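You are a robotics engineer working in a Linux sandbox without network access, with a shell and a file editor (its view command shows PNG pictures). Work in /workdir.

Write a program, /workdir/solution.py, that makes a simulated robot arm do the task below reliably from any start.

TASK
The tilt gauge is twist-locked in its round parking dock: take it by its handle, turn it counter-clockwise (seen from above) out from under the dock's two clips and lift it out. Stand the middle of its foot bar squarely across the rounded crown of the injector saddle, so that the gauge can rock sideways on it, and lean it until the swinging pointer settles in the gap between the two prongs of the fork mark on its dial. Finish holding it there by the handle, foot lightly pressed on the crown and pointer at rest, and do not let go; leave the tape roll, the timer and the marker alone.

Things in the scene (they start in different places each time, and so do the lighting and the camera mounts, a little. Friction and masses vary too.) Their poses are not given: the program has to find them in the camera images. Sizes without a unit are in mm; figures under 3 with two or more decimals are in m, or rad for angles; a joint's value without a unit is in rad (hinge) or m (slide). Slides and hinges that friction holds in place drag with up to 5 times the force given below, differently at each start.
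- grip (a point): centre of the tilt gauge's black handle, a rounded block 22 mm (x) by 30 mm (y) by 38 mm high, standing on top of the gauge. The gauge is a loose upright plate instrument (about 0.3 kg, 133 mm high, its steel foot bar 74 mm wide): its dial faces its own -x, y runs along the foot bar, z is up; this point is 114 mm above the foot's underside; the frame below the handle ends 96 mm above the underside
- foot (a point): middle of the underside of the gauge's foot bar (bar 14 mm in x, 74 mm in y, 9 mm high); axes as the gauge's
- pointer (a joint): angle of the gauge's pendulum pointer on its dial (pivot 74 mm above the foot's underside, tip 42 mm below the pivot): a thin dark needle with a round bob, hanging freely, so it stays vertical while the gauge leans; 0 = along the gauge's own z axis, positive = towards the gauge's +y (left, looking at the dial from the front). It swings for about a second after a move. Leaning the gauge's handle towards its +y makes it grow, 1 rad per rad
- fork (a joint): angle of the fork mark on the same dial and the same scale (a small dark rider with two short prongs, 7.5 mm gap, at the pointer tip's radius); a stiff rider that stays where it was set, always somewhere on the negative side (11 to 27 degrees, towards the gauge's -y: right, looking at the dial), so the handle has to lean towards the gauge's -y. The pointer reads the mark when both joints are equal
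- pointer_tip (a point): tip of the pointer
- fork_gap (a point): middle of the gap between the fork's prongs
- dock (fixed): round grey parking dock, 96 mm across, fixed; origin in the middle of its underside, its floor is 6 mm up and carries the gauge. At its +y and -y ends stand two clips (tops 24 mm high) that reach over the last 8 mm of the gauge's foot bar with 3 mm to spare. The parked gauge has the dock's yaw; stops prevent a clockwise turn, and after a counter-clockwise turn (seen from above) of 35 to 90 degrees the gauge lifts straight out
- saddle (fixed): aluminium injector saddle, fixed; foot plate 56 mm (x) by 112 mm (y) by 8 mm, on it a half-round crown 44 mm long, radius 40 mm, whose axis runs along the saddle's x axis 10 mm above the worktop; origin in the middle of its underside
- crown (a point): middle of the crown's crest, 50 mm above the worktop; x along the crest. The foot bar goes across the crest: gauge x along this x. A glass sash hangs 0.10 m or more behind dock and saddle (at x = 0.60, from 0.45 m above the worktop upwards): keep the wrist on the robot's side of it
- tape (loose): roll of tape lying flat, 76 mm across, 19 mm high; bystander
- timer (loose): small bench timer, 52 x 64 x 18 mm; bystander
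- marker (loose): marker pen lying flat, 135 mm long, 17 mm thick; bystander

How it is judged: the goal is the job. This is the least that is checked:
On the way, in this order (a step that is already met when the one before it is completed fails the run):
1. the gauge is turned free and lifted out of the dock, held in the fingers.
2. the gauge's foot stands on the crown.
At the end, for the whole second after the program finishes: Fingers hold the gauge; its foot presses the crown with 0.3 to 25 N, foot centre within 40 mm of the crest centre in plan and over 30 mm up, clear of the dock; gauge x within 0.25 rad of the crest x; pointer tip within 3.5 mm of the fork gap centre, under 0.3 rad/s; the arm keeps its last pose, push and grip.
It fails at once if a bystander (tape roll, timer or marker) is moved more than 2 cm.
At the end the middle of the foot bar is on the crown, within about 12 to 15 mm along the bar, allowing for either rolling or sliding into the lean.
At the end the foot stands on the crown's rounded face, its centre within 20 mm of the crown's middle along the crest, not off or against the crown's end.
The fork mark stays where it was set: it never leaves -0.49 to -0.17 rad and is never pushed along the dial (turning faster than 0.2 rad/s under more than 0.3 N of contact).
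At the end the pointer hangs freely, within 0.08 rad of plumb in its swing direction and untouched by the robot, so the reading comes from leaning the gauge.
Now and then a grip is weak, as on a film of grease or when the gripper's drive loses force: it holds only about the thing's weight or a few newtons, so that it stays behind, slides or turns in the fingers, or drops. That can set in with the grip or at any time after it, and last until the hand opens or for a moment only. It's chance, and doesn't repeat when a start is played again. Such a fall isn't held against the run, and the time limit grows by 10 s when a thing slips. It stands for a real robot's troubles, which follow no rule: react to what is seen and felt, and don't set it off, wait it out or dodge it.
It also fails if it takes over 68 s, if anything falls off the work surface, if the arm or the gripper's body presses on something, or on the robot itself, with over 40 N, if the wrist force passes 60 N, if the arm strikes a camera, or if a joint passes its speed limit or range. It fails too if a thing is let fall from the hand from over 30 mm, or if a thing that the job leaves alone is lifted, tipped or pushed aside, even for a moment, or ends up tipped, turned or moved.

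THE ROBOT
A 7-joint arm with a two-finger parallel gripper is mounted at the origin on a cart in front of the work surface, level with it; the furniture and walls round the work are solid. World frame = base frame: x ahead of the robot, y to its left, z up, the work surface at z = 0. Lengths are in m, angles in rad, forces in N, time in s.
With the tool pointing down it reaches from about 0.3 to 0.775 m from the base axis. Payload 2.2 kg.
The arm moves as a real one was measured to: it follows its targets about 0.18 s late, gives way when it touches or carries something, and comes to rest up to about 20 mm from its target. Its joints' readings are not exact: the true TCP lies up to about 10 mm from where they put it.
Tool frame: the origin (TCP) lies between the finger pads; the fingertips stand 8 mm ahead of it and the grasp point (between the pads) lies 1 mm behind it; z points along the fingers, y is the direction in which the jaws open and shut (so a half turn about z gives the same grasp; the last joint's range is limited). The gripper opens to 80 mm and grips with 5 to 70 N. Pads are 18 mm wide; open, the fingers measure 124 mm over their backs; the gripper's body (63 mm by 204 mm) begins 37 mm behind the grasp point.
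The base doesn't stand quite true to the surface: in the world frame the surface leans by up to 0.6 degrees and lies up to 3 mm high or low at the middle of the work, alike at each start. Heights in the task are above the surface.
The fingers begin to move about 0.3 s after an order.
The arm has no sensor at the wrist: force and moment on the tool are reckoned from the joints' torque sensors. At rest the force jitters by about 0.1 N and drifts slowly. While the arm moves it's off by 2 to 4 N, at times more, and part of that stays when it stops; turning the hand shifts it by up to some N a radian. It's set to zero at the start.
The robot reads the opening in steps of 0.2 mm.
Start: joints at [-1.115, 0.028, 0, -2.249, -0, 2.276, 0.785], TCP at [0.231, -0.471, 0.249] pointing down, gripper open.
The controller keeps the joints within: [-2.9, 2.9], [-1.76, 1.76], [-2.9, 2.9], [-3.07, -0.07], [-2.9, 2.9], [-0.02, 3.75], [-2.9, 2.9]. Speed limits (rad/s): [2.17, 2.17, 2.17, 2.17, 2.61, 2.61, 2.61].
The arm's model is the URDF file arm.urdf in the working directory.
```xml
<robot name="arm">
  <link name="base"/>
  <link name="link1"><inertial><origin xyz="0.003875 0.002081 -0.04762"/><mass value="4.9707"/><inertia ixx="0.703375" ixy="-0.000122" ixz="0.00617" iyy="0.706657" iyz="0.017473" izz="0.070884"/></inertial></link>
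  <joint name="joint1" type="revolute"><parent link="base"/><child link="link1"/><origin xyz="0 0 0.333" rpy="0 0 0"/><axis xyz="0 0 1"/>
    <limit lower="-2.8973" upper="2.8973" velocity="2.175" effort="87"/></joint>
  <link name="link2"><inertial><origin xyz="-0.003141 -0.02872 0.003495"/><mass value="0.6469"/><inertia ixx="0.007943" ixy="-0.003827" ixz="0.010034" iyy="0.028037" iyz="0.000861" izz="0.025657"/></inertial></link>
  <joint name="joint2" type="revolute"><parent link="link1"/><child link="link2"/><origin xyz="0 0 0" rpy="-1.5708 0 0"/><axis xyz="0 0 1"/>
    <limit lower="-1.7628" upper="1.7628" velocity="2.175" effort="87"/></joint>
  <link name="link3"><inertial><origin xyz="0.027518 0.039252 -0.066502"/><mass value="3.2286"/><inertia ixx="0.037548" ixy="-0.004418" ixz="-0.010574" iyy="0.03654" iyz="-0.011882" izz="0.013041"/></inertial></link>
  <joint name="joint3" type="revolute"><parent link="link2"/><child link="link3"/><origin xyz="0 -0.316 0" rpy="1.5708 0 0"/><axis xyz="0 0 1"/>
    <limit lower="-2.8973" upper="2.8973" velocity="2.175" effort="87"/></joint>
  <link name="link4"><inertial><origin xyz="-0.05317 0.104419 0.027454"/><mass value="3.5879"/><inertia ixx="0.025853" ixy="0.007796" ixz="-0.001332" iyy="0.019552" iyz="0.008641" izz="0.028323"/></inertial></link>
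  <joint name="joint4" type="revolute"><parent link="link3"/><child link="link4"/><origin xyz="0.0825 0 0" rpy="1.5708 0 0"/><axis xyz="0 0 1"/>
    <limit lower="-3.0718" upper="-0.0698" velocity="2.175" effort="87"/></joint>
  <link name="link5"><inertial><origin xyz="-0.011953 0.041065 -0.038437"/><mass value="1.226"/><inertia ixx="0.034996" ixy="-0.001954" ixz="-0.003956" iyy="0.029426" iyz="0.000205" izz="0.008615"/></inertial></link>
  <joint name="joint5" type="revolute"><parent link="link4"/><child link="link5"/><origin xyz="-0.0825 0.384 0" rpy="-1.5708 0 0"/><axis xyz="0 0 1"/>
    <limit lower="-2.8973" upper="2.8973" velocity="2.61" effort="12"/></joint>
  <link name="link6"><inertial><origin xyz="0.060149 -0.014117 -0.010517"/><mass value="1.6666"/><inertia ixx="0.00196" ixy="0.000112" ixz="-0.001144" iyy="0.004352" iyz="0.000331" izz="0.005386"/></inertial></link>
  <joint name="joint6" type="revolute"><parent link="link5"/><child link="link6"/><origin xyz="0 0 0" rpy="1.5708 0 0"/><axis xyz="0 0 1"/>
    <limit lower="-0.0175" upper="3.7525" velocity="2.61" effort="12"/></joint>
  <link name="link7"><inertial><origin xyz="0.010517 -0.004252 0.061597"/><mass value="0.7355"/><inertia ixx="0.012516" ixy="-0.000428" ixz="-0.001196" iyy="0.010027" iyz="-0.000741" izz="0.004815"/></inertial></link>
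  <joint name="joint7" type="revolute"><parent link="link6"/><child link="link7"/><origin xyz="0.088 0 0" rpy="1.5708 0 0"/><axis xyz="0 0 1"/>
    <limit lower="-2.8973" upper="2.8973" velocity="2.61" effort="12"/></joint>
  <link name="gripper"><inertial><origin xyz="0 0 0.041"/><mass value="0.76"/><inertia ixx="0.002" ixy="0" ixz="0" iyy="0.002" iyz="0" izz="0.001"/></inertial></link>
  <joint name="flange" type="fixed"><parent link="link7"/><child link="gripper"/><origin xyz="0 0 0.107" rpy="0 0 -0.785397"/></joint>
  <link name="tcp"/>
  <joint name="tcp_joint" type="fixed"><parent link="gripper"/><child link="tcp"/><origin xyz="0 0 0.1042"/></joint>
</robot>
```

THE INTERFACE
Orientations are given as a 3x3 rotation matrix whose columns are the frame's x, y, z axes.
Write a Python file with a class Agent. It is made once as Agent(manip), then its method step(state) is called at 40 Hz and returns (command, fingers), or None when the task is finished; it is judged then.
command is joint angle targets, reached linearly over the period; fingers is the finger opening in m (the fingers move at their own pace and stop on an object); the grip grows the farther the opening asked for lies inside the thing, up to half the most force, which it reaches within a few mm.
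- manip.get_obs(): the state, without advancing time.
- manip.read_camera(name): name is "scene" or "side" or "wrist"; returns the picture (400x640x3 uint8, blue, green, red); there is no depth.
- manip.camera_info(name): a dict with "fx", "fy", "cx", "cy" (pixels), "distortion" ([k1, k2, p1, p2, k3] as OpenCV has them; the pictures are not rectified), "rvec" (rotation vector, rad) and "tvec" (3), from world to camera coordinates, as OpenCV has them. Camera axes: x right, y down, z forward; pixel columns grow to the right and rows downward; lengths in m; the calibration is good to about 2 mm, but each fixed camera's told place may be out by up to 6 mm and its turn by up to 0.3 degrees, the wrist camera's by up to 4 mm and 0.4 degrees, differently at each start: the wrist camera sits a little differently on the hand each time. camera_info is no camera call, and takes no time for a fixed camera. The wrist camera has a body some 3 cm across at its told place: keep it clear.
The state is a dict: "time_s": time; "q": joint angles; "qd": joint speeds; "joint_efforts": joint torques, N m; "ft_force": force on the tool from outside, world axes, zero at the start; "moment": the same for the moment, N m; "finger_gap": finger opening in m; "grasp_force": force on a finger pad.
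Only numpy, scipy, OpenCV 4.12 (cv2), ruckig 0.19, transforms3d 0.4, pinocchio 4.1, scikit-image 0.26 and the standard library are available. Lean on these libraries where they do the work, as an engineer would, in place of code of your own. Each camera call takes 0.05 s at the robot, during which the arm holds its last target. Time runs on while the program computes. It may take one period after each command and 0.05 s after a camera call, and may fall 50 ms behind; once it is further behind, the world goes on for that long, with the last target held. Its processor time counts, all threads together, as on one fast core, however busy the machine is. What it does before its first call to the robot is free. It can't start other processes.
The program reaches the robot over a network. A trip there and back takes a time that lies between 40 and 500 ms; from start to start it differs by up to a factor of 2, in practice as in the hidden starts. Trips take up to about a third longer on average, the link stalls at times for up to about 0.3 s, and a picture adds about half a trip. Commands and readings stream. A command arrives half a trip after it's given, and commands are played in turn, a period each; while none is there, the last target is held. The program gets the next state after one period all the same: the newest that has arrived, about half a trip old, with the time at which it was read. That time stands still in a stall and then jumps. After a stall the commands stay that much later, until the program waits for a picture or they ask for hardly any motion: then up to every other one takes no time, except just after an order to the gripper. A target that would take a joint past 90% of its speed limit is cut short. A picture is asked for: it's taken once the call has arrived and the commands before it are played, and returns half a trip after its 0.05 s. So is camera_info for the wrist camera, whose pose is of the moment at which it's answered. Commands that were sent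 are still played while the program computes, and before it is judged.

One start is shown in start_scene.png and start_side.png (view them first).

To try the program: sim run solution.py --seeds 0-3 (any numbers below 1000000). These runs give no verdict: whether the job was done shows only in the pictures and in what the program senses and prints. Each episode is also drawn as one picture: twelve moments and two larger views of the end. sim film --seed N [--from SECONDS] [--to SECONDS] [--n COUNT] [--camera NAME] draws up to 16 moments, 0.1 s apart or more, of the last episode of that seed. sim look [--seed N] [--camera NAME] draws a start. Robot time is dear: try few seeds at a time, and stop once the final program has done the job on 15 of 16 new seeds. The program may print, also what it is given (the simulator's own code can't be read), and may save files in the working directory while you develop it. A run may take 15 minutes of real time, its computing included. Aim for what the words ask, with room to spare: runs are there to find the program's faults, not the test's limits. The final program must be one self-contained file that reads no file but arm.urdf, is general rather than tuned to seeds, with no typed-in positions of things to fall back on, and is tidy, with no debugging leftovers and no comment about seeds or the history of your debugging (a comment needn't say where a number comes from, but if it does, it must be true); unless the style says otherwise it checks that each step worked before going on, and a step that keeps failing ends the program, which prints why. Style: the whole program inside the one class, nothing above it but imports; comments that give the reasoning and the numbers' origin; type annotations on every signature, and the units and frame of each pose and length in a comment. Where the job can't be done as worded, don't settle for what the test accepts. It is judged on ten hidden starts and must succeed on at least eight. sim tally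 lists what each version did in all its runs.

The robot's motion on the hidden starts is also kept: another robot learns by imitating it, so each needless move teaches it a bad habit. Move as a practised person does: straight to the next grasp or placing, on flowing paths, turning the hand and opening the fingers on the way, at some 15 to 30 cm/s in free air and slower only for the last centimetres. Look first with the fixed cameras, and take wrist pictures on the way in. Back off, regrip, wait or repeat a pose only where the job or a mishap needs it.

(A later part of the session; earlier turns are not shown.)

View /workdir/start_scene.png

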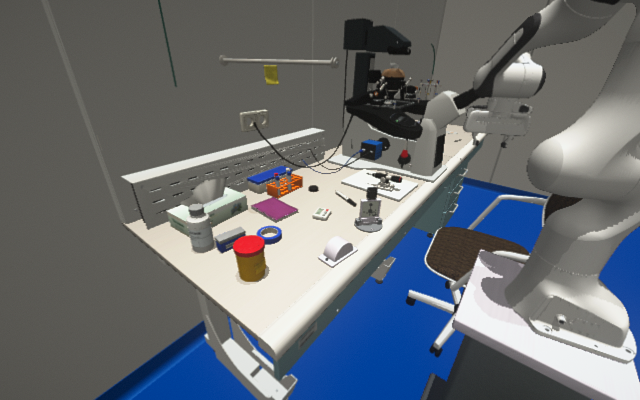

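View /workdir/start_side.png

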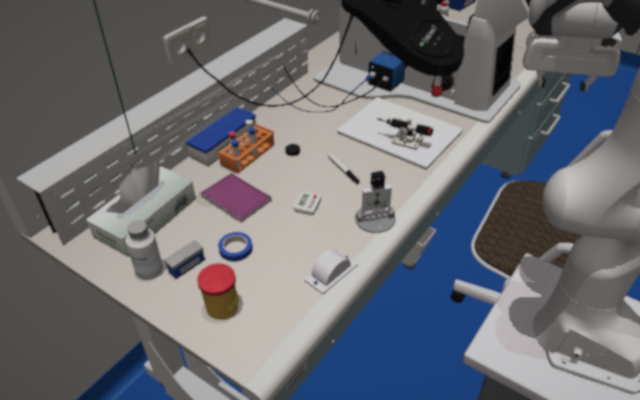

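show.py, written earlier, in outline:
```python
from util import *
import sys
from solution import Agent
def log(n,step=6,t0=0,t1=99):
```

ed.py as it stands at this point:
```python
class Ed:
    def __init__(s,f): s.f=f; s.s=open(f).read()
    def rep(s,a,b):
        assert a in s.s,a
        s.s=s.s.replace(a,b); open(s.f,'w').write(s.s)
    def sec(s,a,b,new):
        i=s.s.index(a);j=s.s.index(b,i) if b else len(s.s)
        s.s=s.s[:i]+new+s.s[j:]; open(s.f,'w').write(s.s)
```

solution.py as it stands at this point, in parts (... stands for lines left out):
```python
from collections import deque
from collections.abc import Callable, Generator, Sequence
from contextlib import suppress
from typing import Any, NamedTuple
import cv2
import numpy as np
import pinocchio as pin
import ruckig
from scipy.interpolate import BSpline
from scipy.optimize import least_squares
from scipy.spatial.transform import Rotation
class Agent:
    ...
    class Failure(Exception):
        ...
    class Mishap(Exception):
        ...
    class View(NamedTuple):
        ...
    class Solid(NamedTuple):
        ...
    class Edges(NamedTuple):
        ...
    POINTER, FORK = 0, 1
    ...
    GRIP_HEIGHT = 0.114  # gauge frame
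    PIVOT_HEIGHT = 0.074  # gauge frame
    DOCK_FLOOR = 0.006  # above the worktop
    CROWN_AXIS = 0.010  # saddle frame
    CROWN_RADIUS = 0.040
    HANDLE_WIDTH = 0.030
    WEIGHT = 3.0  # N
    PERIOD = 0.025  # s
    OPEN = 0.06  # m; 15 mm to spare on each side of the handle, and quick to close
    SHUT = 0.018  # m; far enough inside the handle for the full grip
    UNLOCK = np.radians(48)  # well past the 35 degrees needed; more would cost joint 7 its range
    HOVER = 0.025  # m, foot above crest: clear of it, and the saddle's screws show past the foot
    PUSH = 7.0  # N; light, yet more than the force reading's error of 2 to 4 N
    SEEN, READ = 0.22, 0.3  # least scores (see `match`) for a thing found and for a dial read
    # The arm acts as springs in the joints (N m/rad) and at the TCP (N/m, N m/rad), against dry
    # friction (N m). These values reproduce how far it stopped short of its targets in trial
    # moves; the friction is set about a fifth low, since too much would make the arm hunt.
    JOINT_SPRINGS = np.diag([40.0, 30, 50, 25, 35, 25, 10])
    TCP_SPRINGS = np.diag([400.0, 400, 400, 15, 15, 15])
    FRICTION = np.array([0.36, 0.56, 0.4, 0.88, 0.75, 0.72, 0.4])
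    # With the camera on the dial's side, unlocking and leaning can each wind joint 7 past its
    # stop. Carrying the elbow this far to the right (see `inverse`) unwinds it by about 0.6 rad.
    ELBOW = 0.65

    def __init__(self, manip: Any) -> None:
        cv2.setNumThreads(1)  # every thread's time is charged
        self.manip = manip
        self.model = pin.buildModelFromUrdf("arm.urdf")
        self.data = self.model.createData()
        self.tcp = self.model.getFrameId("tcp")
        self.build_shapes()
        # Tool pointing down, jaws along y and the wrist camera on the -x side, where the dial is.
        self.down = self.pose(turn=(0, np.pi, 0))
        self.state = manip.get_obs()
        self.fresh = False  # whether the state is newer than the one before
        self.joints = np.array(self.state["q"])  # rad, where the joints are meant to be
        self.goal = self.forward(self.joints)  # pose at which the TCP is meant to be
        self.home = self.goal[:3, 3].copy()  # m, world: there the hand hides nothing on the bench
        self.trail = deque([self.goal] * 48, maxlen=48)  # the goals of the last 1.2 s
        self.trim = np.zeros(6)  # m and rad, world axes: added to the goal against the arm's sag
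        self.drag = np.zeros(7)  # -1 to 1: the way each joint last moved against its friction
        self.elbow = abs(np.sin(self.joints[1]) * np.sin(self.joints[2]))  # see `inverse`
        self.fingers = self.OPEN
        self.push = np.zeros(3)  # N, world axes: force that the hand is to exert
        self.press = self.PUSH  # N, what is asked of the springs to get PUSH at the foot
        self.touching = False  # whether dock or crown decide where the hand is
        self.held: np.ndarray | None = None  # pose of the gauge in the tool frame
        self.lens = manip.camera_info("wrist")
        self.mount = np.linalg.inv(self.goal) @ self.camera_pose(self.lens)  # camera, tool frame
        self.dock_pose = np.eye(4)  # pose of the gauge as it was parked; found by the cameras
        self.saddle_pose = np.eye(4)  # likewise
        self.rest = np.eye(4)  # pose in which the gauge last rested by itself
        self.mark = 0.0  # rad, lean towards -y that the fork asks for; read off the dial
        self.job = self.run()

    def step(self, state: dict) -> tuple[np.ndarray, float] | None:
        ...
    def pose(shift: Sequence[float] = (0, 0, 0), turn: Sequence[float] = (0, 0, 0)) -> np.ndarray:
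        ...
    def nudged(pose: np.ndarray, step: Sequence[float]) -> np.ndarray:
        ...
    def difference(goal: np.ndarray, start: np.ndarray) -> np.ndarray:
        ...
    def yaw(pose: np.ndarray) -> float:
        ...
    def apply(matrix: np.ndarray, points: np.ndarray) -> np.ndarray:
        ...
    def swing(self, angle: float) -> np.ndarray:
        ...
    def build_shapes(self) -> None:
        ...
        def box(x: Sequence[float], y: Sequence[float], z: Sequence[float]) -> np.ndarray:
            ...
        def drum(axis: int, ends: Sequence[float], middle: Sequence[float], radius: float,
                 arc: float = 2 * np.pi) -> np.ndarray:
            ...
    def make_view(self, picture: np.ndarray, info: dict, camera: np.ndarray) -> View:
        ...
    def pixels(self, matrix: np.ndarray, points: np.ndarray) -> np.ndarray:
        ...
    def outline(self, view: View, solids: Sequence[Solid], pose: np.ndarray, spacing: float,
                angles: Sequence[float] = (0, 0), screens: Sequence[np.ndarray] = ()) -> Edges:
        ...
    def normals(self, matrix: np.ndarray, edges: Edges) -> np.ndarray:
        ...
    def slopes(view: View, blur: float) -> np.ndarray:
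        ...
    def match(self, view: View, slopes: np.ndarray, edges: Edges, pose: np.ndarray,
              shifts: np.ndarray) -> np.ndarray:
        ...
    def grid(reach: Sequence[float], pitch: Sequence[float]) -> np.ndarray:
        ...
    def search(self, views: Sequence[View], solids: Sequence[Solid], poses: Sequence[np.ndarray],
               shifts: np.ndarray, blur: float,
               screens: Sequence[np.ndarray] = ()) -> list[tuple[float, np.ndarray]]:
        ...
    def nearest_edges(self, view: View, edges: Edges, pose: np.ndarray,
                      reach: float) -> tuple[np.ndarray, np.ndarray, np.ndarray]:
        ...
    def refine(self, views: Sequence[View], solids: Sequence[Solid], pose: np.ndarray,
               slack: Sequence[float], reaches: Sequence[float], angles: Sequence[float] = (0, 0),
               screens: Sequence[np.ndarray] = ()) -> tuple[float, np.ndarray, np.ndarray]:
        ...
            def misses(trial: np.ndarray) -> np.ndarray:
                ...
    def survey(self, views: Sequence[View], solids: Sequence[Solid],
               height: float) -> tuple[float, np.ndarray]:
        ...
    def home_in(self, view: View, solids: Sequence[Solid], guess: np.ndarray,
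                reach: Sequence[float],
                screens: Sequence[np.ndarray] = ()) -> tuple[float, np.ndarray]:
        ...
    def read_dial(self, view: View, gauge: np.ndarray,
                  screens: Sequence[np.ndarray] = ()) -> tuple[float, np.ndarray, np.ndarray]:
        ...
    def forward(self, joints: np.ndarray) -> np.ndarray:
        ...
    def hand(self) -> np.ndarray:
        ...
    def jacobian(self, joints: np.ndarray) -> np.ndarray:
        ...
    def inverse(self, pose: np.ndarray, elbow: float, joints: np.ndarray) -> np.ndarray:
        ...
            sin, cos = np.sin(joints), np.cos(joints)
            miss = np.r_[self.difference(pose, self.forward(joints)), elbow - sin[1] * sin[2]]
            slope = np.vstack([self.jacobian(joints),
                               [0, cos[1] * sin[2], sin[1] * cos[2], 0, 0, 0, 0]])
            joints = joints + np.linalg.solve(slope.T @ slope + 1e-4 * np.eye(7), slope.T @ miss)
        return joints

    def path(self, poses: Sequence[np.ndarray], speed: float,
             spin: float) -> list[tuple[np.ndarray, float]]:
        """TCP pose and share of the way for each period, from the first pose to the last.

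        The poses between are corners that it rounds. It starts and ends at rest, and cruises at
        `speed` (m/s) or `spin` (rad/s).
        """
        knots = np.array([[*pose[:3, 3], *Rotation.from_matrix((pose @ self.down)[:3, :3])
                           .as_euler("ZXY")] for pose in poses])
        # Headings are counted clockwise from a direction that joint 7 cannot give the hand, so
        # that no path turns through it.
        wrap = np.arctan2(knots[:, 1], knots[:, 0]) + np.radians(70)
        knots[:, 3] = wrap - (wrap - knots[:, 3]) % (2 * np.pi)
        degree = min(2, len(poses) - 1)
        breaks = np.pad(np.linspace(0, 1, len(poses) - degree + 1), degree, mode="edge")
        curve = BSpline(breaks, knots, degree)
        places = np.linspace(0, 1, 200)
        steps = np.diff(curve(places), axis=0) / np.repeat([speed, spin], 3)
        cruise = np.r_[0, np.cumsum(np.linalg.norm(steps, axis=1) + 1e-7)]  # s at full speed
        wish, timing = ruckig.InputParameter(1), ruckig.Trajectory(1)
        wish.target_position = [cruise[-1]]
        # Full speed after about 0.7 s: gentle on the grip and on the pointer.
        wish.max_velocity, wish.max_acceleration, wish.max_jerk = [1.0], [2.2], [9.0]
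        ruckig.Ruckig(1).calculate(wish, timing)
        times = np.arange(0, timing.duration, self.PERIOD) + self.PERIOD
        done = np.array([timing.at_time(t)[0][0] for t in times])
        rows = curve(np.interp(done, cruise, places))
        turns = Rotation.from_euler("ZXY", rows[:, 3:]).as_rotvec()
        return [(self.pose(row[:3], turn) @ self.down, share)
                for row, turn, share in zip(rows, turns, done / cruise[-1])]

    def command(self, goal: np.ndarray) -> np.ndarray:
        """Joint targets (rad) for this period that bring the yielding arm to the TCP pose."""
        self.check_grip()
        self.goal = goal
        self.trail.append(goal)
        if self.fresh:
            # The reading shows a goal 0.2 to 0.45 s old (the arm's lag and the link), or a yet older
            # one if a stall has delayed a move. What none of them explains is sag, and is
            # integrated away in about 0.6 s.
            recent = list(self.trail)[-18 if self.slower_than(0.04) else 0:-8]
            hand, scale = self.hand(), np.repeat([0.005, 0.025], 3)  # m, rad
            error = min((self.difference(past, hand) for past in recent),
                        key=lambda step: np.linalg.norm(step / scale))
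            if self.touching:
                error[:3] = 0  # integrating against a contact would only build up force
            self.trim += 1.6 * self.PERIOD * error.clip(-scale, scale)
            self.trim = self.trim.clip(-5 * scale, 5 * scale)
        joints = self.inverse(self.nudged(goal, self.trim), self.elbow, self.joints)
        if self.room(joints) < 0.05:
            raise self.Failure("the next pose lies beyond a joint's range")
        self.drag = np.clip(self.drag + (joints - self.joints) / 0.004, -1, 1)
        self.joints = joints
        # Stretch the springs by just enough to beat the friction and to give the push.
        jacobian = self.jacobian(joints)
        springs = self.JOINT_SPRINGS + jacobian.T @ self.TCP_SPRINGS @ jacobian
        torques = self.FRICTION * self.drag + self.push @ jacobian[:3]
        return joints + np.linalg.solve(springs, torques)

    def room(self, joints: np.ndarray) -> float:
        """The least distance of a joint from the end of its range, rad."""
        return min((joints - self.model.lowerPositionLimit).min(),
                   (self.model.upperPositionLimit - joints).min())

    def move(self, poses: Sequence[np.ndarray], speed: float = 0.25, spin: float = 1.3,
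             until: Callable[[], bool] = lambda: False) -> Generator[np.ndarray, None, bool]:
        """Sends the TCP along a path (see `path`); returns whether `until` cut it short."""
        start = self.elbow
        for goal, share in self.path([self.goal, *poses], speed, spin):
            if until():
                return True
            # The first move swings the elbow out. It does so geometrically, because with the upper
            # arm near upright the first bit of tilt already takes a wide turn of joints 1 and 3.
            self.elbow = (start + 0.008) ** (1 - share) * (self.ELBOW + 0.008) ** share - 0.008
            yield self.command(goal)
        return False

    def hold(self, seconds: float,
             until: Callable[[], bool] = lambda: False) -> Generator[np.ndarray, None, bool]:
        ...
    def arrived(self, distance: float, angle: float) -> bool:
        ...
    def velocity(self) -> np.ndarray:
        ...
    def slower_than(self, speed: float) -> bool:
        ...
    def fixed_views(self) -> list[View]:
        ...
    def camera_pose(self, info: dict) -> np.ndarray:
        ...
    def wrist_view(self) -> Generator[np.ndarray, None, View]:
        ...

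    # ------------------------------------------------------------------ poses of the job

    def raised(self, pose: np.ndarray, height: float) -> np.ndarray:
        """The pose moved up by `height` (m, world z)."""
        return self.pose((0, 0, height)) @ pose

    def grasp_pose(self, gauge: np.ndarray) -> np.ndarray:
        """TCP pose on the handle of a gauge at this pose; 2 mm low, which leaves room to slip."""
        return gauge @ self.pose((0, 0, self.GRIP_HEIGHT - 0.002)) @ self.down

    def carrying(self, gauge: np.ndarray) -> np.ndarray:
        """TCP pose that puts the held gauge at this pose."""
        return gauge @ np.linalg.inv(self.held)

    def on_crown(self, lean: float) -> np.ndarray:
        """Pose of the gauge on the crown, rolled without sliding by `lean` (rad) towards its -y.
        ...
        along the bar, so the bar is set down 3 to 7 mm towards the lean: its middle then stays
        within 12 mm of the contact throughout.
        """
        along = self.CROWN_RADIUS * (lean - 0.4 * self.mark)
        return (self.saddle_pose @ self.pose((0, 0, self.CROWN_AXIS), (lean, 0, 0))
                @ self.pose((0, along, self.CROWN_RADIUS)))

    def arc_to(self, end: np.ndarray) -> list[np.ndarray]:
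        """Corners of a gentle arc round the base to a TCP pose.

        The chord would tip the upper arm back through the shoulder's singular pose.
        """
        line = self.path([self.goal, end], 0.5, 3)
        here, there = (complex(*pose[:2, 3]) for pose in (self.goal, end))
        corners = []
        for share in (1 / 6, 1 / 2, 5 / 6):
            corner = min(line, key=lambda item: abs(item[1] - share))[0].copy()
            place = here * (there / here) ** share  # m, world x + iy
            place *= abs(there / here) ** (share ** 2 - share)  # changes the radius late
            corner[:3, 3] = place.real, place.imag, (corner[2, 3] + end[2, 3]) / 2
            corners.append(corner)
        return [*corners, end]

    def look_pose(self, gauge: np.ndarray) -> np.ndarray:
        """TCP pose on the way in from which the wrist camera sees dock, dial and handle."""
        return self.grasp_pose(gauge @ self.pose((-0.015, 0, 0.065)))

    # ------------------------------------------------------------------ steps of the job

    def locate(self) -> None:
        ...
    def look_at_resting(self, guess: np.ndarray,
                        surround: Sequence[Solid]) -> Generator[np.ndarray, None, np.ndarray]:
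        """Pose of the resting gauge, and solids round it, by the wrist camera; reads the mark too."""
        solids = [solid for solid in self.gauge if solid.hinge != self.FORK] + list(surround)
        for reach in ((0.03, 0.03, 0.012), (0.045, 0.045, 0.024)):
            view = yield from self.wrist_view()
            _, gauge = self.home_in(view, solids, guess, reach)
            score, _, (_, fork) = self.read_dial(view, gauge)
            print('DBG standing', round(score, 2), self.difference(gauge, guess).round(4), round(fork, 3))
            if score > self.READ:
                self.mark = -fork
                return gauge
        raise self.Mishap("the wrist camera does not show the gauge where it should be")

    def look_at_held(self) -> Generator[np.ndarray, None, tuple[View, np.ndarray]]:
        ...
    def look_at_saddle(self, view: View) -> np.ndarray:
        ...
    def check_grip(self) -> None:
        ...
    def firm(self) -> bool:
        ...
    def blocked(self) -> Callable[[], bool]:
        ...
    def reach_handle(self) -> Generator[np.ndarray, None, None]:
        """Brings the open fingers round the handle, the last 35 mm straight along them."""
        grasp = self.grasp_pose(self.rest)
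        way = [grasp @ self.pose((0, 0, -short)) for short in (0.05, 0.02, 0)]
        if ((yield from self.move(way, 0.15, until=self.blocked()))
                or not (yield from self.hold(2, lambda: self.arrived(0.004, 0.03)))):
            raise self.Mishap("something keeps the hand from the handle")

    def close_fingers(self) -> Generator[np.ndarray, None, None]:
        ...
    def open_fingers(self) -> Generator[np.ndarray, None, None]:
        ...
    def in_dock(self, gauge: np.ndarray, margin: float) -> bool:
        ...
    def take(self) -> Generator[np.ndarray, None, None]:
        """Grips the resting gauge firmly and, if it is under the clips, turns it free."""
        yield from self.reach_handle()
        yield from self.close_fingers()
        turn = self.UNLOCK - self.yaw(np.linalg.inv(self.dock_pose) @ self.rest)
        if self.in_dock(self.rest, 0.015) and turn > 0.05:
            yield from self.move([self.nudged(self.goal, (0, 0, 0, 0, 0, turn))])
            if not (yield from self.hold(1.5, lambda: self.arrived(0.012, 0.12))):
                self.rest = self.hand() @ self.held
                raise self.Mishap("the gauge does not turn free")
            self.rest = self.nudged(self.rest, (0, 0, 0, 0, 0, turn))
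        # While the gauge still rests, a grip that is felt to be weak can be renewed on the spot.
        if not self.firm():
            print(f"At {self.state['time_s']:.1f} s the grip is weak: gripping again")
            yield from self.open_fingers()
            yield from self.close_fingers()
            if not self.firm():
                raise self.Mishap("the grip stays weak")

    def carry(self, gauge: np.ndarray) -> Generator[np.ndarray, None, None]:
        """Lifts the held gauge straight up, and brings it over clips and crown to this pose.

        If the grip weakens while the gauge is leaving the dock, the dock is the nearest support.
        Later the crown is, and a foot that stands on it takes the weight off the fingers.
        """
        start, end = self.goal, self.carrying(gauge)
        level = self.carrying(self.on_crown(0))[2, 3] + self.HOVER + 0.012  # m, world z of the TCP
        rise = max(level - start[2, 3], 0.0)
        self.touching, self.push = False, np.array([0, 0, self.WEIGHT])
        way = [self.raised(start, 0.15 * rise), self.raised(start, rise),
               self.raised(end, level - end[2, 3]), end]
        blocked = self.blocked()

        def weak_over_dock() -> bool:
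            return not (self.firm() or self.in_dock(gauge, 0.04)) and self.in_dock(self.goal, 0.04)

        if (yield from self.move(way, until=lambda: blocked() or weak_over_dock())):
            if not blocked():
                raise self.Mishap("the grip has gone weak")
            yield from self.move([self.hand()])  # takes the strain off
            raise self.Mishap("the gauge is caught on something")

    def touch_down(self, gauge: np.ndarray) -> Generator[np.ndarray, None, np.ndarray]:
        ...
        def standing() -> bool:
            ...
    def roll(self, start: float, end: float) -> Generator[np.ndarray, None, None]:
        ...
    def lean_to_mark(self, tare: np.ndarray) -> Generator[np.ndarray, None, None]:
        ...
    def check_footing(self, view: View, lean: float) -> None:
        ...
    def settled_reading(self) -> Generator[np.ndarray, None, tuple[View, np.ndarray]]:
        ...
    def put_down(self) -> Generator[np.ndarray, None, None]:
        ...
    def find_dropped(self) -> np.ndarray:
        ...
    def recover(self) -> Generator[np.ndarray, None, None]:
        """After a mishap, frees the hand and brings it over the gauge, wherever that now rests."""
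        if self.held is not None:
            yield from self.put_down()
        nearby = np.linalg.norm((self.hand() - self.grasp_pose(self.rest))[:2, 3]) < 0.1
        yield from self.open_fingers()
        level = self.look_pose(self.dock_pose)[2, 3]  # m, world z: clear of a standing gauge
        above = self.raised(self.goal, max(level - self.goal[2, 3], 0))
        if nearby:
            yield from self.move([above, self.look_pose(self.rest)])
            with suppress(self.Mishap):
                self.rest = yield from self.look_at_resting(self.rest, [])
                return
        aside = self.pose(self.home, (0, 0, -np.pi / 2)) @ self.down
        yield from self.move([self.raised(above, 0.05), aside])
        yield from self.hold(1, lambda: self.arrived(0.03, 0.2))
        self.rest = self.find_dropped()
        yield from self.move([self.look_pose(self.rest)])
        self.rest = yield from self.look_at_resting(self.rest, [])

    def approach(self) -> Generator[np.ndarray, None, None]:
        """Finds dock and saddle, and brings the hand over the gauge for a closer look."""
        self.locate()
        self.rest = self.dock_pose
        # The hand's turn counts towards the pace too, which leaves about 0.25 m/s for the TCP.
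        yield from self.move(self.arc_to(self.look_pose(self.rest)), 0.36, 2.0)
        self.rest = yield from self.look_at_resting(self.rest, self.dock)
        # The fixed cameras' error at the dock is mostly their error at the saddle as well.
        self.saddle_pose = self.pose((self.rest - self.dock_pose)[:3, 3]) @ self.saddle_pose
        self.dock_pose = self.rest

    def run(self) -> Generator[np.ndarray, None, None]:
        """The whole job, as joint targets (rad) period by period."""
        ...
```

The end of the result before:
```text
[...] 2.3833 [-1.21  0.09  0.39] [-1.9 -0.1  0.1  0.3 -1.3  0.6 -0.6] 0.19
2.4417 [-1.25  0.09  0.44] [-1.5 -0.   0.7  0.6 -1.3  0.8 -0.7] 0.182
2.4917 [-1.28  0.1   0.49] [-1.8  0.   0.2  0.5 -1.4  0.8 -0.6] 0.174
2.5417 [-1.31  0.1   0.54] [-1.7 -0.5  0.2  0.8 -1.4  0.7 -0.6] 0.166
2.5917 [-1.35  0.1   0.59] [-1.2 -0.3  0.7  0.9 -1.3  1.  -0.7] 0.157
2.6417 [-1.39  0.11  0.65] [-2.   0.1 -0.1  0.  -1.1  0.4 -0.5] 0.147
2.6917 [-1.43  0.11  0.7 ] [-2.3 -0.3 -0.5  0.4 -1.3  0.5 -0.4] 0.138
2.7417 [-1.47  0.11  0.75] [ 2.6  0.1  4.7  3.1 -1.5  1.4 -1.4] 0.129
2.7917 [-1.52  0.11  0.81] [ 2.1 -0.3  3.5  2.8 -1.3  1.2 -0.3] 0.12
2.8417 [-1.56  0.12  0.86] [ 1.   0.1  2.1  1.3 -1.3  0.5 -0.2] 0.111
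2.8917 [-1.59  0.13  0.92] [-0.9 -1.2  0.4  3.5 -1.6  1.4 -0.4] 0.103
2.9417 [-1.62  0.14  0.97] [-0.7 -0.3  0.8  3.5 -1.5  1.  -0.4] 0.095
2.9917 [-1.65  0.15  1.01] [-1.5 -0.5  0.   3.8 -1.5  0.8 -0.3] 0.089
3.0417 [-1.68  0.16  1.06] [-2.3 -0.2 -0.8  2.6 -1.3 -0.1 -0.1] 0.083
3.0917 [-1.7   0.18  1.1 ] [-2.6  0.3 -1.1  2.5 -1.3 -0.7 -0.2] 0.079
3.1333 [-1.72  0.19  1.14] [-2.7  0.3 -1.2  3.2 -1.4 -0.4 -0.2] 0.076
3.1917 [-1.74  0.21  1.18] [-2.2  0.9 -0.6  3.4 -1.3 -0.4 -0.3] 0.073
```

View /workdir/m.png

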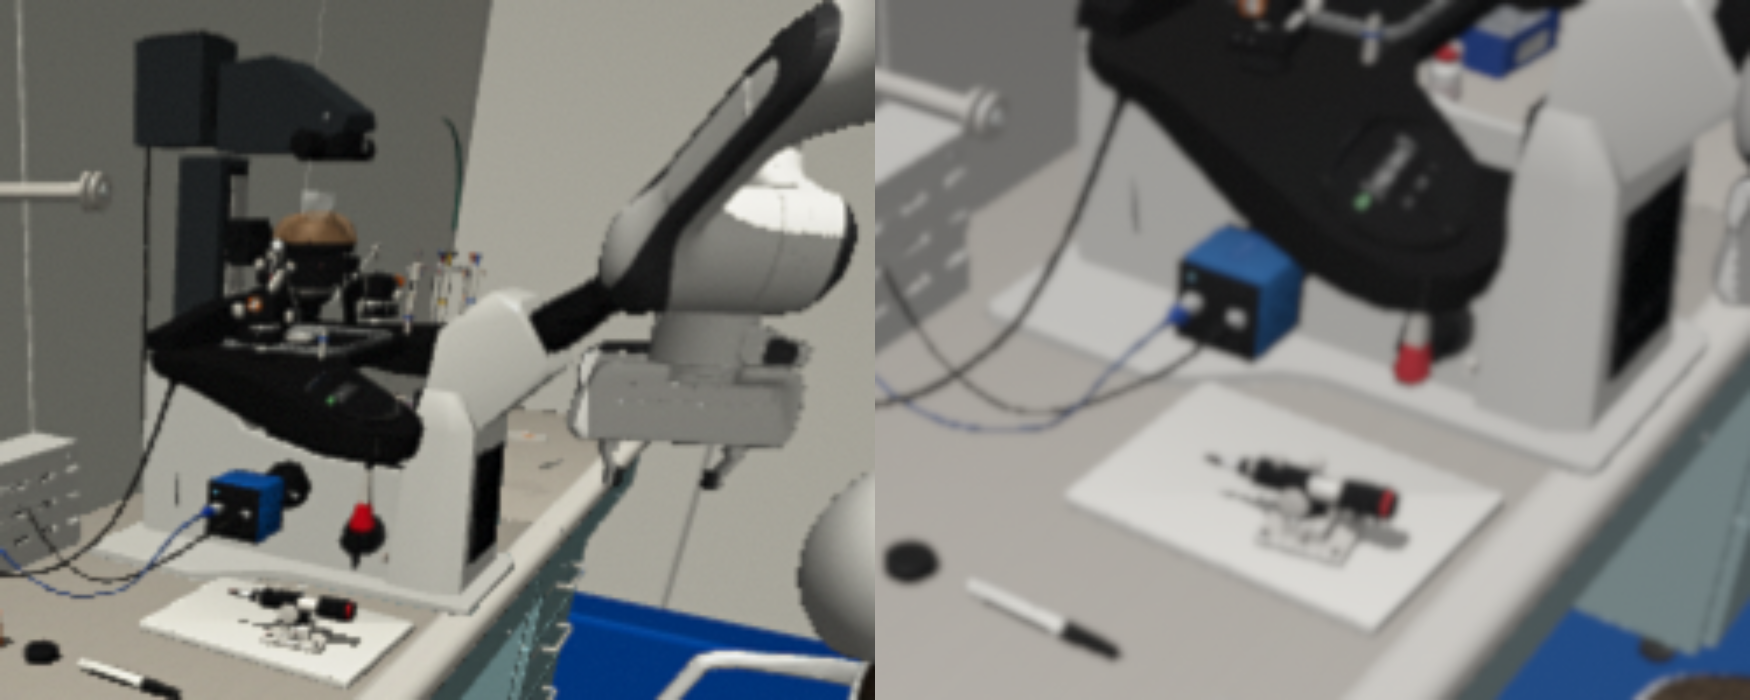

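```bash
cd /workdir; cat > t5.py <<'E'
from show import *
from scipy.optimize import least_squares
d=pickle.load(open('data/s2.pkl','rb'))
for n,u,v in [('knob',(362,517),(1412,362)),('led',(331,402),(1362,201)),('tip',(385,462),(1420,308)),('front',(420,425),(1505,215)),('back',(150,350),(1090,55))]:
    ob=[(d['scene'][1],np.array(u)/3.5+[290,0]),(d['side'][1],(np.array(v)-[875,0])/3.5+[290,0])]
    r=least_squares(lambda P:np.concatenate([proj(i,P)[0]-w for i,w in ob]),[.5,-.4,.2]);print(n,r.x,abs(r.fun).max().round(1))
B=np.array([(x,y,z) for x in(-.0315,.0315) for y in(-.102,.102) for z in(-.038,-.11)]+[(.086,.0154,-.084)])
for n in (0,1,2,3,4,'5f','6f','7f','8f','9f','10f',11,12,13,14,15,16):
    L=pickle.load(open(f'data/run{n}.pkl','rb'))['log'];t=np.array([l[0]['time_s'] for l in L]);Fo=np.array([l[0]['ft_force'] for l in L])
    P=np.array([a.apply(fk(l[0]['q']),B) for l in L]);m=t<4
    dF=np.r_[0,0,np.linalg.norm(Fo[2:]-Fo[:-2],axis=1)]*m;k=dF.argmax()
    c=P[k-1][(P[k-1]@[1,-.5,.1]).argmax()]
    dep=np.minimum(P[...,0]-.47,-.35-P[...,1]);kk=np.unravel_index(dep[m].argmax(),dep[m].shape);k2=np.unravel_index(dep[~m].argmax(),dep[~m].shape)
    print(n,t[k],dF[k].round(1),(Fo[k]-Fo[k-2]).round(),c.round(3),'| deepest',P[m][kk].round(3),'later',P[~m][k2].round(3))
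E
python t5.py; sim film --seed 16 --from 2.4 --to 3.2 --n 6 --camera side
```

```text
knob [ 0.5233 -0.4048  0.155 ] 2.0
led [ 0.5669 -0.3803  0.2837] 2.1
tip [ 0.4937 -0.3455  0.2386] 4.3
front [ 0.4962 -0.472   0.2534] 2.7
back [ 0.8276 -0.422   0.3091] 1.0
0 3.1417 2.2 [-0. -2. -0.] [ 0.538 -0.104  0.33 ] | deepest [ 0.448 -0.331  0.347] later [ 0.499 -0.278  0.207]
1 3.5083 2.0 [ 1.  1. -2.] [ 0.543 -0.122  0.293] | deepest [ 0.477 -0.362  0.308] later [ 0.47  -0.256  0.185]
2 1.9167 1.9 [-0.  1.  1.] [ 0.407 -0.431  0.298] | deepest [ 0.475 -0.354  0.241] later [ 0.431 -0.261  0.236]
3 2.2333 2.0 [-0.  2.  0.] [ 0.412 -0.406  0.288] | deepest [ 0.48  -0.356  0.236] later [ 0.468 -0.252  0.16 ]
4 3.7083 2.0 [-2. -1.  1.] [0.603 0.103 0.298] | deepest [ 0.476 -0.361  0.314] later [ 0.445 -0.31   0.236]
5f 3.075 2.2 [-0.  1. -2.] [ 0.518 -0.293  0.302] | deepest [ 0.481 -0.361  0.307] later [ 0.47  -0.257  0.156]
6f 2.7167 2.2 [-1. -1.  1.] [ 0.509 -0.32   0.308] | deepest [ 0.476 -0.361  0.31 ] later [ 0.481 -0.225  0.301]
7f 1.8167 2.5 [ 0.  2. -2.] [ 0.365 -0.477  0.299] | deepest [ 0.484 -0.366  0.309] later [ 0.4   -0.284  0.335]
8f 2.4583 3.0 [2. 2. 0.] [ 0.433 -0.408  0.297] | deepest [ 0.485 -0.359  0.314] later [ 0.487 -0.265  0.234]
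9f 3.5333 2.1 [1. 1. 1.] [ 0.558 -0.04   0.293] | deepest [ 0.487 -0.365  0.238] later [ 0.481 -0.189  0.294]
10f 1.7 2.1 [ 2. -0.  1.] [ 0.326 -0.508  0.312] | deepest [ 0.478 -0.363  0.313] later [ 0.508 -0.35   0.233]
11 3.6583 2.7 [-1.  3.  1.] [0.596 0.065 0.299] | deepest [ 0.475 -0.361  0.313] later [ 0.422 -0.256  0.216]
12 2.4333 11.3 [-11.  -1.  -0.] [ 0.48  -0.386  0.308] | deepest [ 0.487 -0.371  0.304] later [ 0.479 -0.28   0.16 ]
13 2.8583 1.7 [ 1.  1. -1.] [ 0.523 -0.27   0.303] | deepest [ 0.483 -0.364  0.309] later [ 0.475 -0.18   0.161]
14 2.55 3.2 [-3. -1. -2.] [ 0.481 -0.381  0.31 ] | deepest [ 0.486 -0.37   0.308] later [ 0.474 -0.235  0.19 ]
15 3.0917 2.1 [-0.  1. -2.] [ 0.577 -0.188  0.309] | deepest [ 0.475 -0.355  0.314] later [ 0.462 -0.342  0.247]
16 2.7417 13.9 [-14.  -2.   2.] [ 0.481 -0.388  0.307] | deepest [ 0.488 -0.369  0.297] later [ 0.488 -0.311  0.16 ]
picture: /workdir/pics/part_0_16.png
```

```bash
cd /workdir; cat > t3.py <<'E'
exec(open('t2.py').read().split('for (dy')[0])
import sys
B=[(x,y,z) for x in(-.0315,.0315) for y in np.linspace(-.102,.102,9) for z in(-.038,-.07,-.105)]+[(.09,.0154,-.084)]
B=np.array(B+[(.046*np.cos(u),.046*np.sin(u),-z) for u in np.arange(0,6.28,.4) for z in np.arange(.11,.3,.02)])
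def box(P,lo,hi):
    d=np.maximum(lo-P,P-hi);return (np.linalg.norm(d.clip(0),axis=1)+d.max(1).clip(None,0)).min()
def clr(T):
    P=a.apply(T,B);return min(box(P,np.array([.48,-1,.23]),np.array([1,-.34,.33])),box(P,np.array([.51,-.42,.14]),np.array([.54,-.39,.33])))
def mv(w,s=.25,sp=1.3):
    e0=a.elbow;c=9
    for a.goal,sh in a.path([a.goal,*w],s,sp): a.elbow=e0+(a.ELBOW-e0)*(1-np.cos(np.pi*sh**1.5))/2;a.joints=a.inverse(a.goal,a.elbow,a.joints);q.append(a.joints);c=min(c,clr(a.goal))
    return round(c*1e3)
for pitch in (0,.35):
 print('pitch',pitch)
 for (dy,sy),(dyaw,syaw) in itertools.product([(-.2,.26),(-.06,.13),(.13,-.1),(.2,-.15),(.26,-.2)],((-58,-35),(-40,-15),(-18,0))):
    a=Agent(Mn());a.grasp_pose=lambda g:g@a.pose((0,0,.112),(0,-pitch,0))@a.down
    dock=a.pose((.49,dy,.006),(0,0,np.radians(dyaw)));a.saddle_pose=a.pose((.495,sy,0),(0,0,np.radians(syaw)));a.mark=.47;q=[a.joints]
    L=a.look_pose(dock);line=a.path([a.goal,L],.5,3);mid=line[len(line)//2][0];mid[:2,3]=.28,-.17
    c=[mv([mid,L],.36,2)];n=len(q);g=a.grasp_pose(dock);f=a.nudged(g,(0,0,0,0,0,a.UNLOCK));c+=[mv([g],.15),mv([f])]
    e=a.raised(a.grasp_pose(a.on_crown(0)),.025);c+=[mv([a.raised(f,.012),a.raised(f,.08),a.raised(e,.012),e])];mv([a.raised(e,-.025)]);c+=[mv([a.grasp_pose(a.on_crown(.47))],.1,.4)]
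    q=np.array(q);print(dy,sy,dyaw,syaw,n/40,c,'room',round(min(a.room(x) for x in q),2),'v',(abs(np.diff(q,axis=0)).max(0)*40).round(1),q[n][:3].round(1),q[-1][3:].round(1))
E
OMP_NUM_THREADS=1 python t3.py
```

```text
pitch 0
-0.2 0.26 -58 -35 2.75 [67, 82, 34, 34, 416] room 0.41 v [2.  0.6 1.6 0.6 0.9 0.5 1.2] [ 1.4 -0.7 -1.7] [-2.5 -1.3  2.8 -0.5]
-0.2 0.26 -40 -15 2.875 [67, 53, 34, 35, 381] room 0.41 v [1.8 0.5 1.5 0.5 0.8 0.5 1.3] [ 1.4 -0.7 -1.7] [-2.4 -0.8  2.8 -1.3]
-0.2 0.26 -18 0 3.025 [38, 34, 34, 36, 374] room 0.24 v [1.7 0.5 1.4 0.5 0.8 0.4 1.4] [ 1.4 -0.7 -1.7] [-2.4 -0.5  2.6 -1.8]
-0.06 0.13 -58 -35 2.9 [99, 208, 173, 174, 292] room 0.34 v [1.8 0.5 1.3 0.6 0.8 0.5 1.2] [ 1.5 -0.7 -1.6] [-2.6 -1.1  2.8 -1. ]
-0.06 0.13 -40 -15 3.0 [98, 184, 173, 175, 254] room 0.34 v [1.7 0.4 1.2 0.6 0.8 0.4 1.2] [ 1.5 -0.7 -1.6] [-2.5 -0.6  2.7 -1.7]
-0.06 0.13 -18 0 3.15 [96, 173, 173, 176, 246] room 0.34 v [1.6 0.4 1.2 0.5 0.7 0.4 1.2] [ 1.5 -0.7 -1.6] [-2.4 -0.4  2.5 -2.1]
0.13 -0.1 -58 -35 3.2 [120, 394, 363, 134, 89] room 0.27 v [2.  0.5 1.3 0.6 0.7 0.4 1.2] [ 2.  -0.7 -1.7] [-2.5 -0.5  2.6 -1.9]
0.13 -0.1 -40 -15 3.3 [118, 373, 363, 126, 46] room 0.26 v [1.9 0.5 1.2 0.6 0.7 0.4 1.2] [ 2.  -0.7 -1.7] [-2.3 -0.4  2.4 -2.3]
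0.13 -0.1 -18 0 3.425 [114, 363, 363, 130, 35] room 0.26 v [1.7 0.4 1.1 0.6 0.7 0.4 1.2] [ 2.  -0.7 -1.7] [-2.2 -0.4  2.2 -2.5]
0.2 -0.15 -58 -35 3.35 [122, 463, 433, 85, 52] room 0.24 v [2.  0.5 1.3 0.7 0.7 0.4 1.2] [ 2.2 -0.7 -1.7] [-2.4 -0.5  2.6 -2. ]
0.2 -0.15 -40 -15 3.425 [123, 443, 433, 76, 5] room 0.24 v [1.9 0.5 1.3 0.6 0.7 0.4 1.2] [ 2.2 -0.7 -1.7] [-2.2 -0.4  2.3 -2.4]
0.2 -0.15 -18 0 3.55 [120, 433, 433, 80, -5] room 0.24 v [1.8 0.4 1.2 0.6 0.6 0.4 1.2] [ 2.2 -0.7 -1.7] [-2.1 -0.4  2.2 -2.6]
0.26 -0.2 -58 -35 3.475 [124, 523, 493, 39, 22] room 0.23 v [2.1 0.5 1.4 0.7 0.7 0.4 1.2] [ 2.4 -0.7 -1.8] [-2.3 -0.4  2.5 -2.1]
0.26 -0.2 -40 -15 3.55 [124, 503, 493, 26, -16] room 0.22 v [2.  0.5 1.3 0.7 0.6 0.4 1.2] [ 2.4 -0.7 -1.8] [-2.1 -0.4  2.3 -2.5]
0.26 -0.2 -18 0 3.675 [124, 493, 493, 30, -29] room 0.22 v [1.9 0.4 1.2 0.7 0.6 0.4 1.2] [ 2.4 -0.7 -1.8] [-2.  -0.4  2.1 -2.7]
pitch 0.35
-0.2 0.26 -58 -35 2.75 [71, 109, 43, 39, 454] room 0.45 v [2.  0.6 1.4 0.5 1.1 0.5 1.4] [ 1.3 -0.7 -1.6] [-2.5 -1.9  2.5  0.1]
-0.2 0.26 -40 -15 2.875 [73, 80, 38, 38, 412] room 0.45 v [1.8 0.5 1.3 0.5 1.1 0.5 1.7] [ 1.3 -0.7 -1.6] [-2.4 -1.8  2.8 -0.4]
-0.2 0.26 -18 0 3.05 [47, 47, 31, 19, 386] room 0.08 v [1.6 0.5 1.2 0.4 1.  0.5 2. ] [ 1.2 -0.7 -1.7] [-2.4 -1.5  2.9 -1. ]
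-0.06 0.13 -58 -35 2.9 [91, 231, 181, 178, 329] room 0.41 v [1.9 0.5 1.2 0.5 1.  0.5 1.2] [ 1.5 -0.7 -1.6] [-2.6 -2.   2.7 -0.1]
-0.06 0.13 -40 -15 3.025 [90, 205, 176, 174, 284] room 0.39 v [1.7 0.4 1.1 0.5 1.  0.5 1.5] [ 1.4 -0.7 -1.5] [-2.5 -1.7  2.9 -0.8]
-0.06 0.13 -18 0 3.15 [90, 183, 161, 159, 261] room 0.36 v [1.5 0.4 1.  0.5 1.  0.4 1.8] [ 1.4 -0.7 -1.6] [-2.5 -1.1  3.  -1.6]
0.13 -0.1 -58 -35 3.225 [112, 413, 370, 145, 132] room 0.35 v [2.  0.4 1.2 0.5 0.8 0.5 1.1] [ 2.1 -0.7 -1.6] [-2.5 -1.5  3.  -1.1]
0.13 -0.1 -40 -15 3.3 [109, 389, 363, 130, 71] room 0.33 v [1.8 0.4 1.1 0.5 0.9 0.5 1.2] [ 2.  -0.7 -1.6] [-2.5 -0.6  2.9 -2.1]
0.13 -0.1 -18 0 3.425 [106, 372, 350, 130, 49] room 0.29 v [1.6 0.4 1.  0.5 1.  0.5 1.5] [ 1.9 -0.7 -1.6] [-2.4 -0.3  2.7 -2.6]
0.2 -0.15 -58 -35 3.35 [114, 481, 440, 97, 95] room 0.33 v [2.1 0.4 1.3 0.6 0.7 0.5 1. ] [ 2.3 -0.7 -1.7] [-2.5 -1.2  3.  -1.4]
0.2 -0.15 -40 -15 3.45 [115, 458, 432, 80, 43] room 0.31 v [1.9 0.4 1.2 0.5 1.  0.5 1.1] [ 2.2 -0.7 -1.7] [-2.5 -0.5  2.8 -2.3]
0.2 -0.15 -18 0 3.55 [111, 442, 420, 80, 14] room 0.18 v [1.8 0.4 1.1 0.5 0.9 0.5 1.4] [ 2.1 -0.7 -1.6] [-2.3 -0.3  2.6 -2.7]
0.26 -0.2 -58 -35 3.475 [116, 540, 500, 53, 57] room 0.26 v [2.2 0.4 1.4 0.6 0.6 0.5 1. ] [ 2.6 -0.7 -1.8] [-2.5 -1.   2.9 -1.7]
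0.26 -0.2 -40 -15 3.575 [116, 517, 492, 30, 19] room 0.3 v [2.  0.4 1.2 0.6 1.  0.5 1.1] [ 2.5 -0.7 -1.8] [-2.4 -0.4  2.8 -2.5]
0.26 -0.2 -18 0 3.675 [115, 501, 479, 30, -9] room 0.09 v [1.9 0.4 1.1 0.5 0.8 0.5 1.3] [ 2.3 -0.7 -1.7] [-2.2 -0.2  2.5 -2.8]
```

```bash
cd /workdir; python - <<'E'
from ed import Ed
import re
h=Ed('head.py')
h.sec("        self.home","        self.trail","")
h.rep("    PERIOD =",'''    # The microscope's stage, part of the furniture, overhangs the bench at the height of the hand.
    # This is the corner (m, world) of a box round it that extends to +x, -y and +z; it was
    # triangulated in the fixed cameras' pictures and widened to where the hand was felt to touch.
    STAGE = np.array([0.48, -0.34, 0.23])
    LANE = STAGE[:2] + (-0.19, 0.16)  # m, world x and y: a way round it for the turning hand

    PERIOD =''')
h.rep("        self.mark =","        self.slant = 0.0  # rad by which the hand leans back from the gauge, towards its -x\n        self.mark =")
h.rep("ELBOW = 0.65","ELBOW = 0.7");h.rep("about 0.6 rad","about 0.7 rad")
m=Ed('motion.py')
m.rep('''speed: float,
             spin: float) ->''','''speed: float, spin: float,
             careful: float = 0.0) ->''')
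m.rep("`speed` (m/s) or `spin` (rad/s).","`speed` (m/s) or `spin` (rad/s), but at a third of that within `careful` (m) of the start.")
m.rep("        cruise = np.r_","""        if careful:
            away = np.linalg.norm(curve(places[1:])[:, :3] - knots[0, :3], axis=1, keepdims=True)
            steps *= np.interp(away, (careful, 2.5 * careful), (3, 1))
        cruise = np.r_""")
m.rep("spin: float = 1.3,\n","spin: float = 1.3,\n             careful: float = 0.0,\n");m.rep("*poses], speed, spin)","*poses], speed, spin, careful)")
m.sec("            # The first move swings","            yield self.command(goal)",'''            # The first move swings the elbow out. It starts slowly, because while the upper arm is
            # near upright a little tilt already takes a wide turn of joints 1 and 3.
            self.elbow = start + (self.ELBOW - start) * share ** 3
''')
j=Ed('job.py')
j.sec("    def grasp_pose","    def carrying",'''    def grasp_pose(self, gauge: np.ndarray, slant: float = 0.0) -> np.ndarray:
        """TCP pose on the handle of a gauge at this pose, the hand leaning back by `slant` (rad).

        It is 2 mm below the handle's middle, which leaves more room for a slip.
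        """
        return gauge @ self.pose((0, 0, self.GRIP_HEIGHT - 0.002), (0, -slant, 0)) @ self.down

    def choose_slant(self) -> float:
        """The least slant (rad) that keeps the hand 25 mm off the stage at the end of the lean."""
        # Points (m, tool frame) on the gripper's body and, more narrowly, on the wrist above it.
        hull = np.array([(x, y, z) for x in (-0.032, 0.032) for z in (-0.04, -0.075, -0.11)
                         for y in np.linspace(-0.102, 0.102, 9)]
                        + [(0.046 * np.cos(a), 0.046 * np.sin(a), z) for a in np.arange(0, 6.3, 0.4)
                           for z in np.linspace(-0.11, -0.21, 5)])
        for slant in (0.0, 0.15, 0.3, 0.45):
            points = self.apply(self.grasp_pose(self.on_crown(self.mark), slant), hull)
            if np.linalg.norm(((self.STAGE - points) * (1, -1, 1)).clip(0), axis=1).min() > 0.025:
                break
        return slant

''')
j.sec("    def arc_to","    def look_pose","")
j.rep("        grasp = self.grasp_pose(self.rest)\n","        grasp = self.grasp_pose(self.rest, self.slant)\n")
j.rep("self.move(way, 0.15, until","self.move(way, 0.15, 0.8, until")
j.rep("yield from self.move([self.nudged(self.goal, (0, 0, 0, 0, 0, turn))])","# A slanted hand swings the whole wrist round, and would pull sideways at full pace.\n            yield from self.move([self.nudged(self.goal, (0, 0, 0, 0, 0, turn))],\n                                 spin=1.3 - 1.4 * self.slant)")
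j.rep("self.move(way, until=lambda: blocked() or weak_over_dock())","self.move(way, careful=0.025, until=lambda: blocked() or weak_over_dock())")
j.sec("        # The hand's turn counts","        self.rest = yield from self.look_at_resting(self.rest, self.dock)",'''        look = self.look_pose(self.rest)
        line = self.path([self.goal, look], 0.5, 3)
        corner = line[len(line) // 2][0]  # half turned and half way down
        corner[:2, 3] = self.LANE
        # The hand's turn counts towards the pace too, which leaves under 0.3 m/s for the TCP.
        yield from self.move([corner, look], 0.34, 2.0)
''')
j.rep("        self.dock_pose = self.rest\n","        self.dock_pose = self.rest\n        self.slant = self.choose_slant()\n        print('DBG slant', self.slant, self.saddle_pose[:2, 3].round(3), round(self.yaw(self.saddle_pose), 2))\n")
j.sec("        aside =","        yield from self.hold(1, lambda: self.arrived(0.03","""        aside = above.copy()  # where the arm hides none of the bench from the fixed cameras
        aside[:2, 3] = self.LANE + (0.04, -0.06)
        yield from self.move([above, aside])
""")
E
cat head.py vision.py motion.py job.py > solution.py
python - <<'E'
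s=open('/workdir/t3.py').read()
s=s.replace("(1-np.cos(np.pi*sh**1.5))/2","sh**3").replace("for pitch in (0,.35)","for pitch in (0,)").replace(";a.grasp_pose=lambda g:g@a.pose((0,0,.112),(0,-pitch,0))@a.down","").replace("=.28,-.17","=a.LANE;sl=a.choose_slant();print(sl,end=' ');a.grasp_pose=lambda g:Agent.grasp_pose(a,g,sl)").replace(".36,2",".34,2").replace("mv([g],.15),mv([f])","mv([g],.15,.8),mv([f],.25,1.3-1.4*sl)")
s+="\n    q=[];mv([e]);u=a.goal.copy();u[:2,3]=a.LANE+(.04,-.06);print('     aside',mv([u]),round(min(a.room(x) for x in q),2),a.joints.round(1))\n"
open('/workdir/t3.py','w').write(s)
E
OMP_NUM_THREADS=1 python t3.py
```

```text
pitch 0
0.0 -0.2 0.26 -58 -35 2.775 [61, 82, 34, 34, 416] room 0.42 v [2.3 0.9 2.  0.6 0.9 0.6 1.2] [ 1.4 -0.8 -1.7] [-2.5 -1.4  2.8 -0.5]
     aside 134 0.41 [ 0.7 -0.8 -1.4 -2.6 -1.   2.1 -1.7]
0.0 -0.2 0.26 -40 -15 2.9 [63, 53, 34, 35, 381] room 0.42 v [2.2 0.9 1.9 0.5 0.9 0.5 1.2] [ 1.4 -0.8 -1.7] [-2.4 -0.9  2.7 -1.2]
     aside 135 0.41 [ 0.7 -0.8 -1.4 -2.6 -1.   2.1 -2. ]
0.0 -0.2 0.26 -18 0 3.05 [38, 34, 34, 36, 374] room 0.28 v [2.  0.8 1.8 0.5 0.9 0.5 1.2] [ 1.4 -0.8 -1.7] [-2.3 -0.6  2.6 -1.7]
     aside 112 0.41 [ 0.7 -0.8 -1.4 -2.6 -1.   2.1 -2.3]
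0.0 -0.06 0.13 -58 -35 2.95 [92, 208, 173, 174, 292] room 0.36 v [2.2 0.8 1.7 0.6 0.9 0.5 1.2] [ 1.5 -0.8 -1.6] [-2.6 -1.1  2.8 -1. ]
     aside 134 0.44 [ 0.7 -0.8 -1.4 -2.6 -1.   2.1 -1.7]
0.0 -0.06 0.13 -40 -15 3.05 [91, 184, 173, 175, 254] room 0.36 v [2.  0.8 1.6 0.5 0.9 0.5 1.2] [ 1.5 -0.8 -1.6] [-2.5 -0.7  2.7 -1.7]
     aside 130 0.44 [ 0.7 -0.8 -1.4 -2.6 -1.   2.1 -2. ]
0.0 -0.06 0.13 -18 0 3.2 [90, 173, 173, 176, 246] room 0.36 v [1.9 0.7 1.5 0.5 0.8 0.5 1.2] [ 1.5 -0.8 -1.6] [-2.4 -0.5  2.5 -2. ]
     aside 107 0.44 [ 0.7 -0.8 -1.4 -2.6 -1.   2.1 -2.3]
0.0 0.13 -0.1 -58 -35 3.3 [115, 394, 363, 134, 89] room 0.28 v [2.3 0.7 1.7 0.6 0.8 0.5 1.2] [ 2.  -0.8 -1.7] [-2.5 -0.6  2.6 -1.8]
     aside 116 0.47 [ 0.7 -0.8 -1.4 -2.6 -1.   2.1 -1.7]
0.0 0.13 -0.1 -40 -15 3.375 [111, 373, 363, 126, 46] room 0.28 v [2.2 0.7 1.6 0.6 0.8 0.5 1.2] [ 2.  -0.8 -1.6] [-2.3 -0.5  2.4 -2.2]
     aside 87 0.47 [ 0.7 -0.8 -1.4 -2.6 -1.   2.1 -2. ]
0.0 0.13 -0.1 -18 0 3.5 [108, 363, 363, 130, 35] room 0.28 v [2.1 0.7 1.5 0.6 0.7 0.5 1.2] [ 1.9 -0.8 -1.6] [-2.2 -0.4  2.2 -2.5]
     aside 73 0.43 [ 0.7 -0.8 -1.4 -2.6 -1.   2.1 -2.3]
0.0 0.2 -0.15 -58 -35 3.45 [117, 463, 433, 85, 52] room 0.26 v [2.4 0.7 1.8 0.7 0.7 0.5 1.2] [ 2.2 -0.8 -1.7] [-2.4 -0.6  2.5 -1.9]
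     aside 83 0.47 [ 0.7 -0.8 -1.4 -2.6 -1.   2.1 -1.7]
0.3 0.2 -0.15 -40 -15 3.525 [118, 453, 433, 79, 38] room 0.25 v [2.3 0.7 1.7 0.7 0.8 0.5 1. ] [ 2.2 -0.8 -1.7] [-2.4 -0.6  2.7 -2.3]
     aside 69 0.31 [ 0.5 -0.8 -1.4 -2.8 -1.2  2.5 -2. ]
0.45 0.2 -0.15 -18 0 3.65 [113, 438, 416, 80, 15] room 0.23 v [2.2 0.7 1.6 0.6 1.  0.5 1.1] [ 2.2 -0.8 -1.7] [-2.4 -0.4  2.7 -2.7]
     aside 60 0.23 [ 0.5 -0.8 -1.5 -2.8 -1.2  2.7 -2.3]
0.15 0.26 -0.2 -58 -35 3.575 [119, 533, 497, 45, 40] room 0.24 v [2.5 0.8 1.9 0.8 0.7 0.5 1. ] [ 2.4 -0.8 -1.8] [-2.4 -0.7  2.7 -1.9]
     aside 45 0.38 [ 0.6 -0.8 -1.4 -2.7 -1.1  2.3 -1.6]
0.45 0.26 -0.2 -40 -15 3.65 [119, 513, 492, 31, 26] room 0.24 v [2.4 0.7 1.8 0.7 1.  0.5 1. ] [ 2.4 -0.8 -1.8] [-2.4 -0.6  2.9 -2.4]
     aside 31 0.27 [ 0.5 -0.8 -1.5 -2.8 -1.4  2.7 -1.8]
0.45 0.26 -0.2 -18 0 3.775 [118, 498, 476, 30, 2] room 0.12 v [2.3 0.7 1.7 0.7 1.  0.5 1.1] [ 2.4 -0.8 -1.8] [-2.3 -0.3  2.7 -2.8]
     aside 25 0.12 [ 0.5 -0.8 -1.5 -2.8 -1.2  2.7 -2.3]
```

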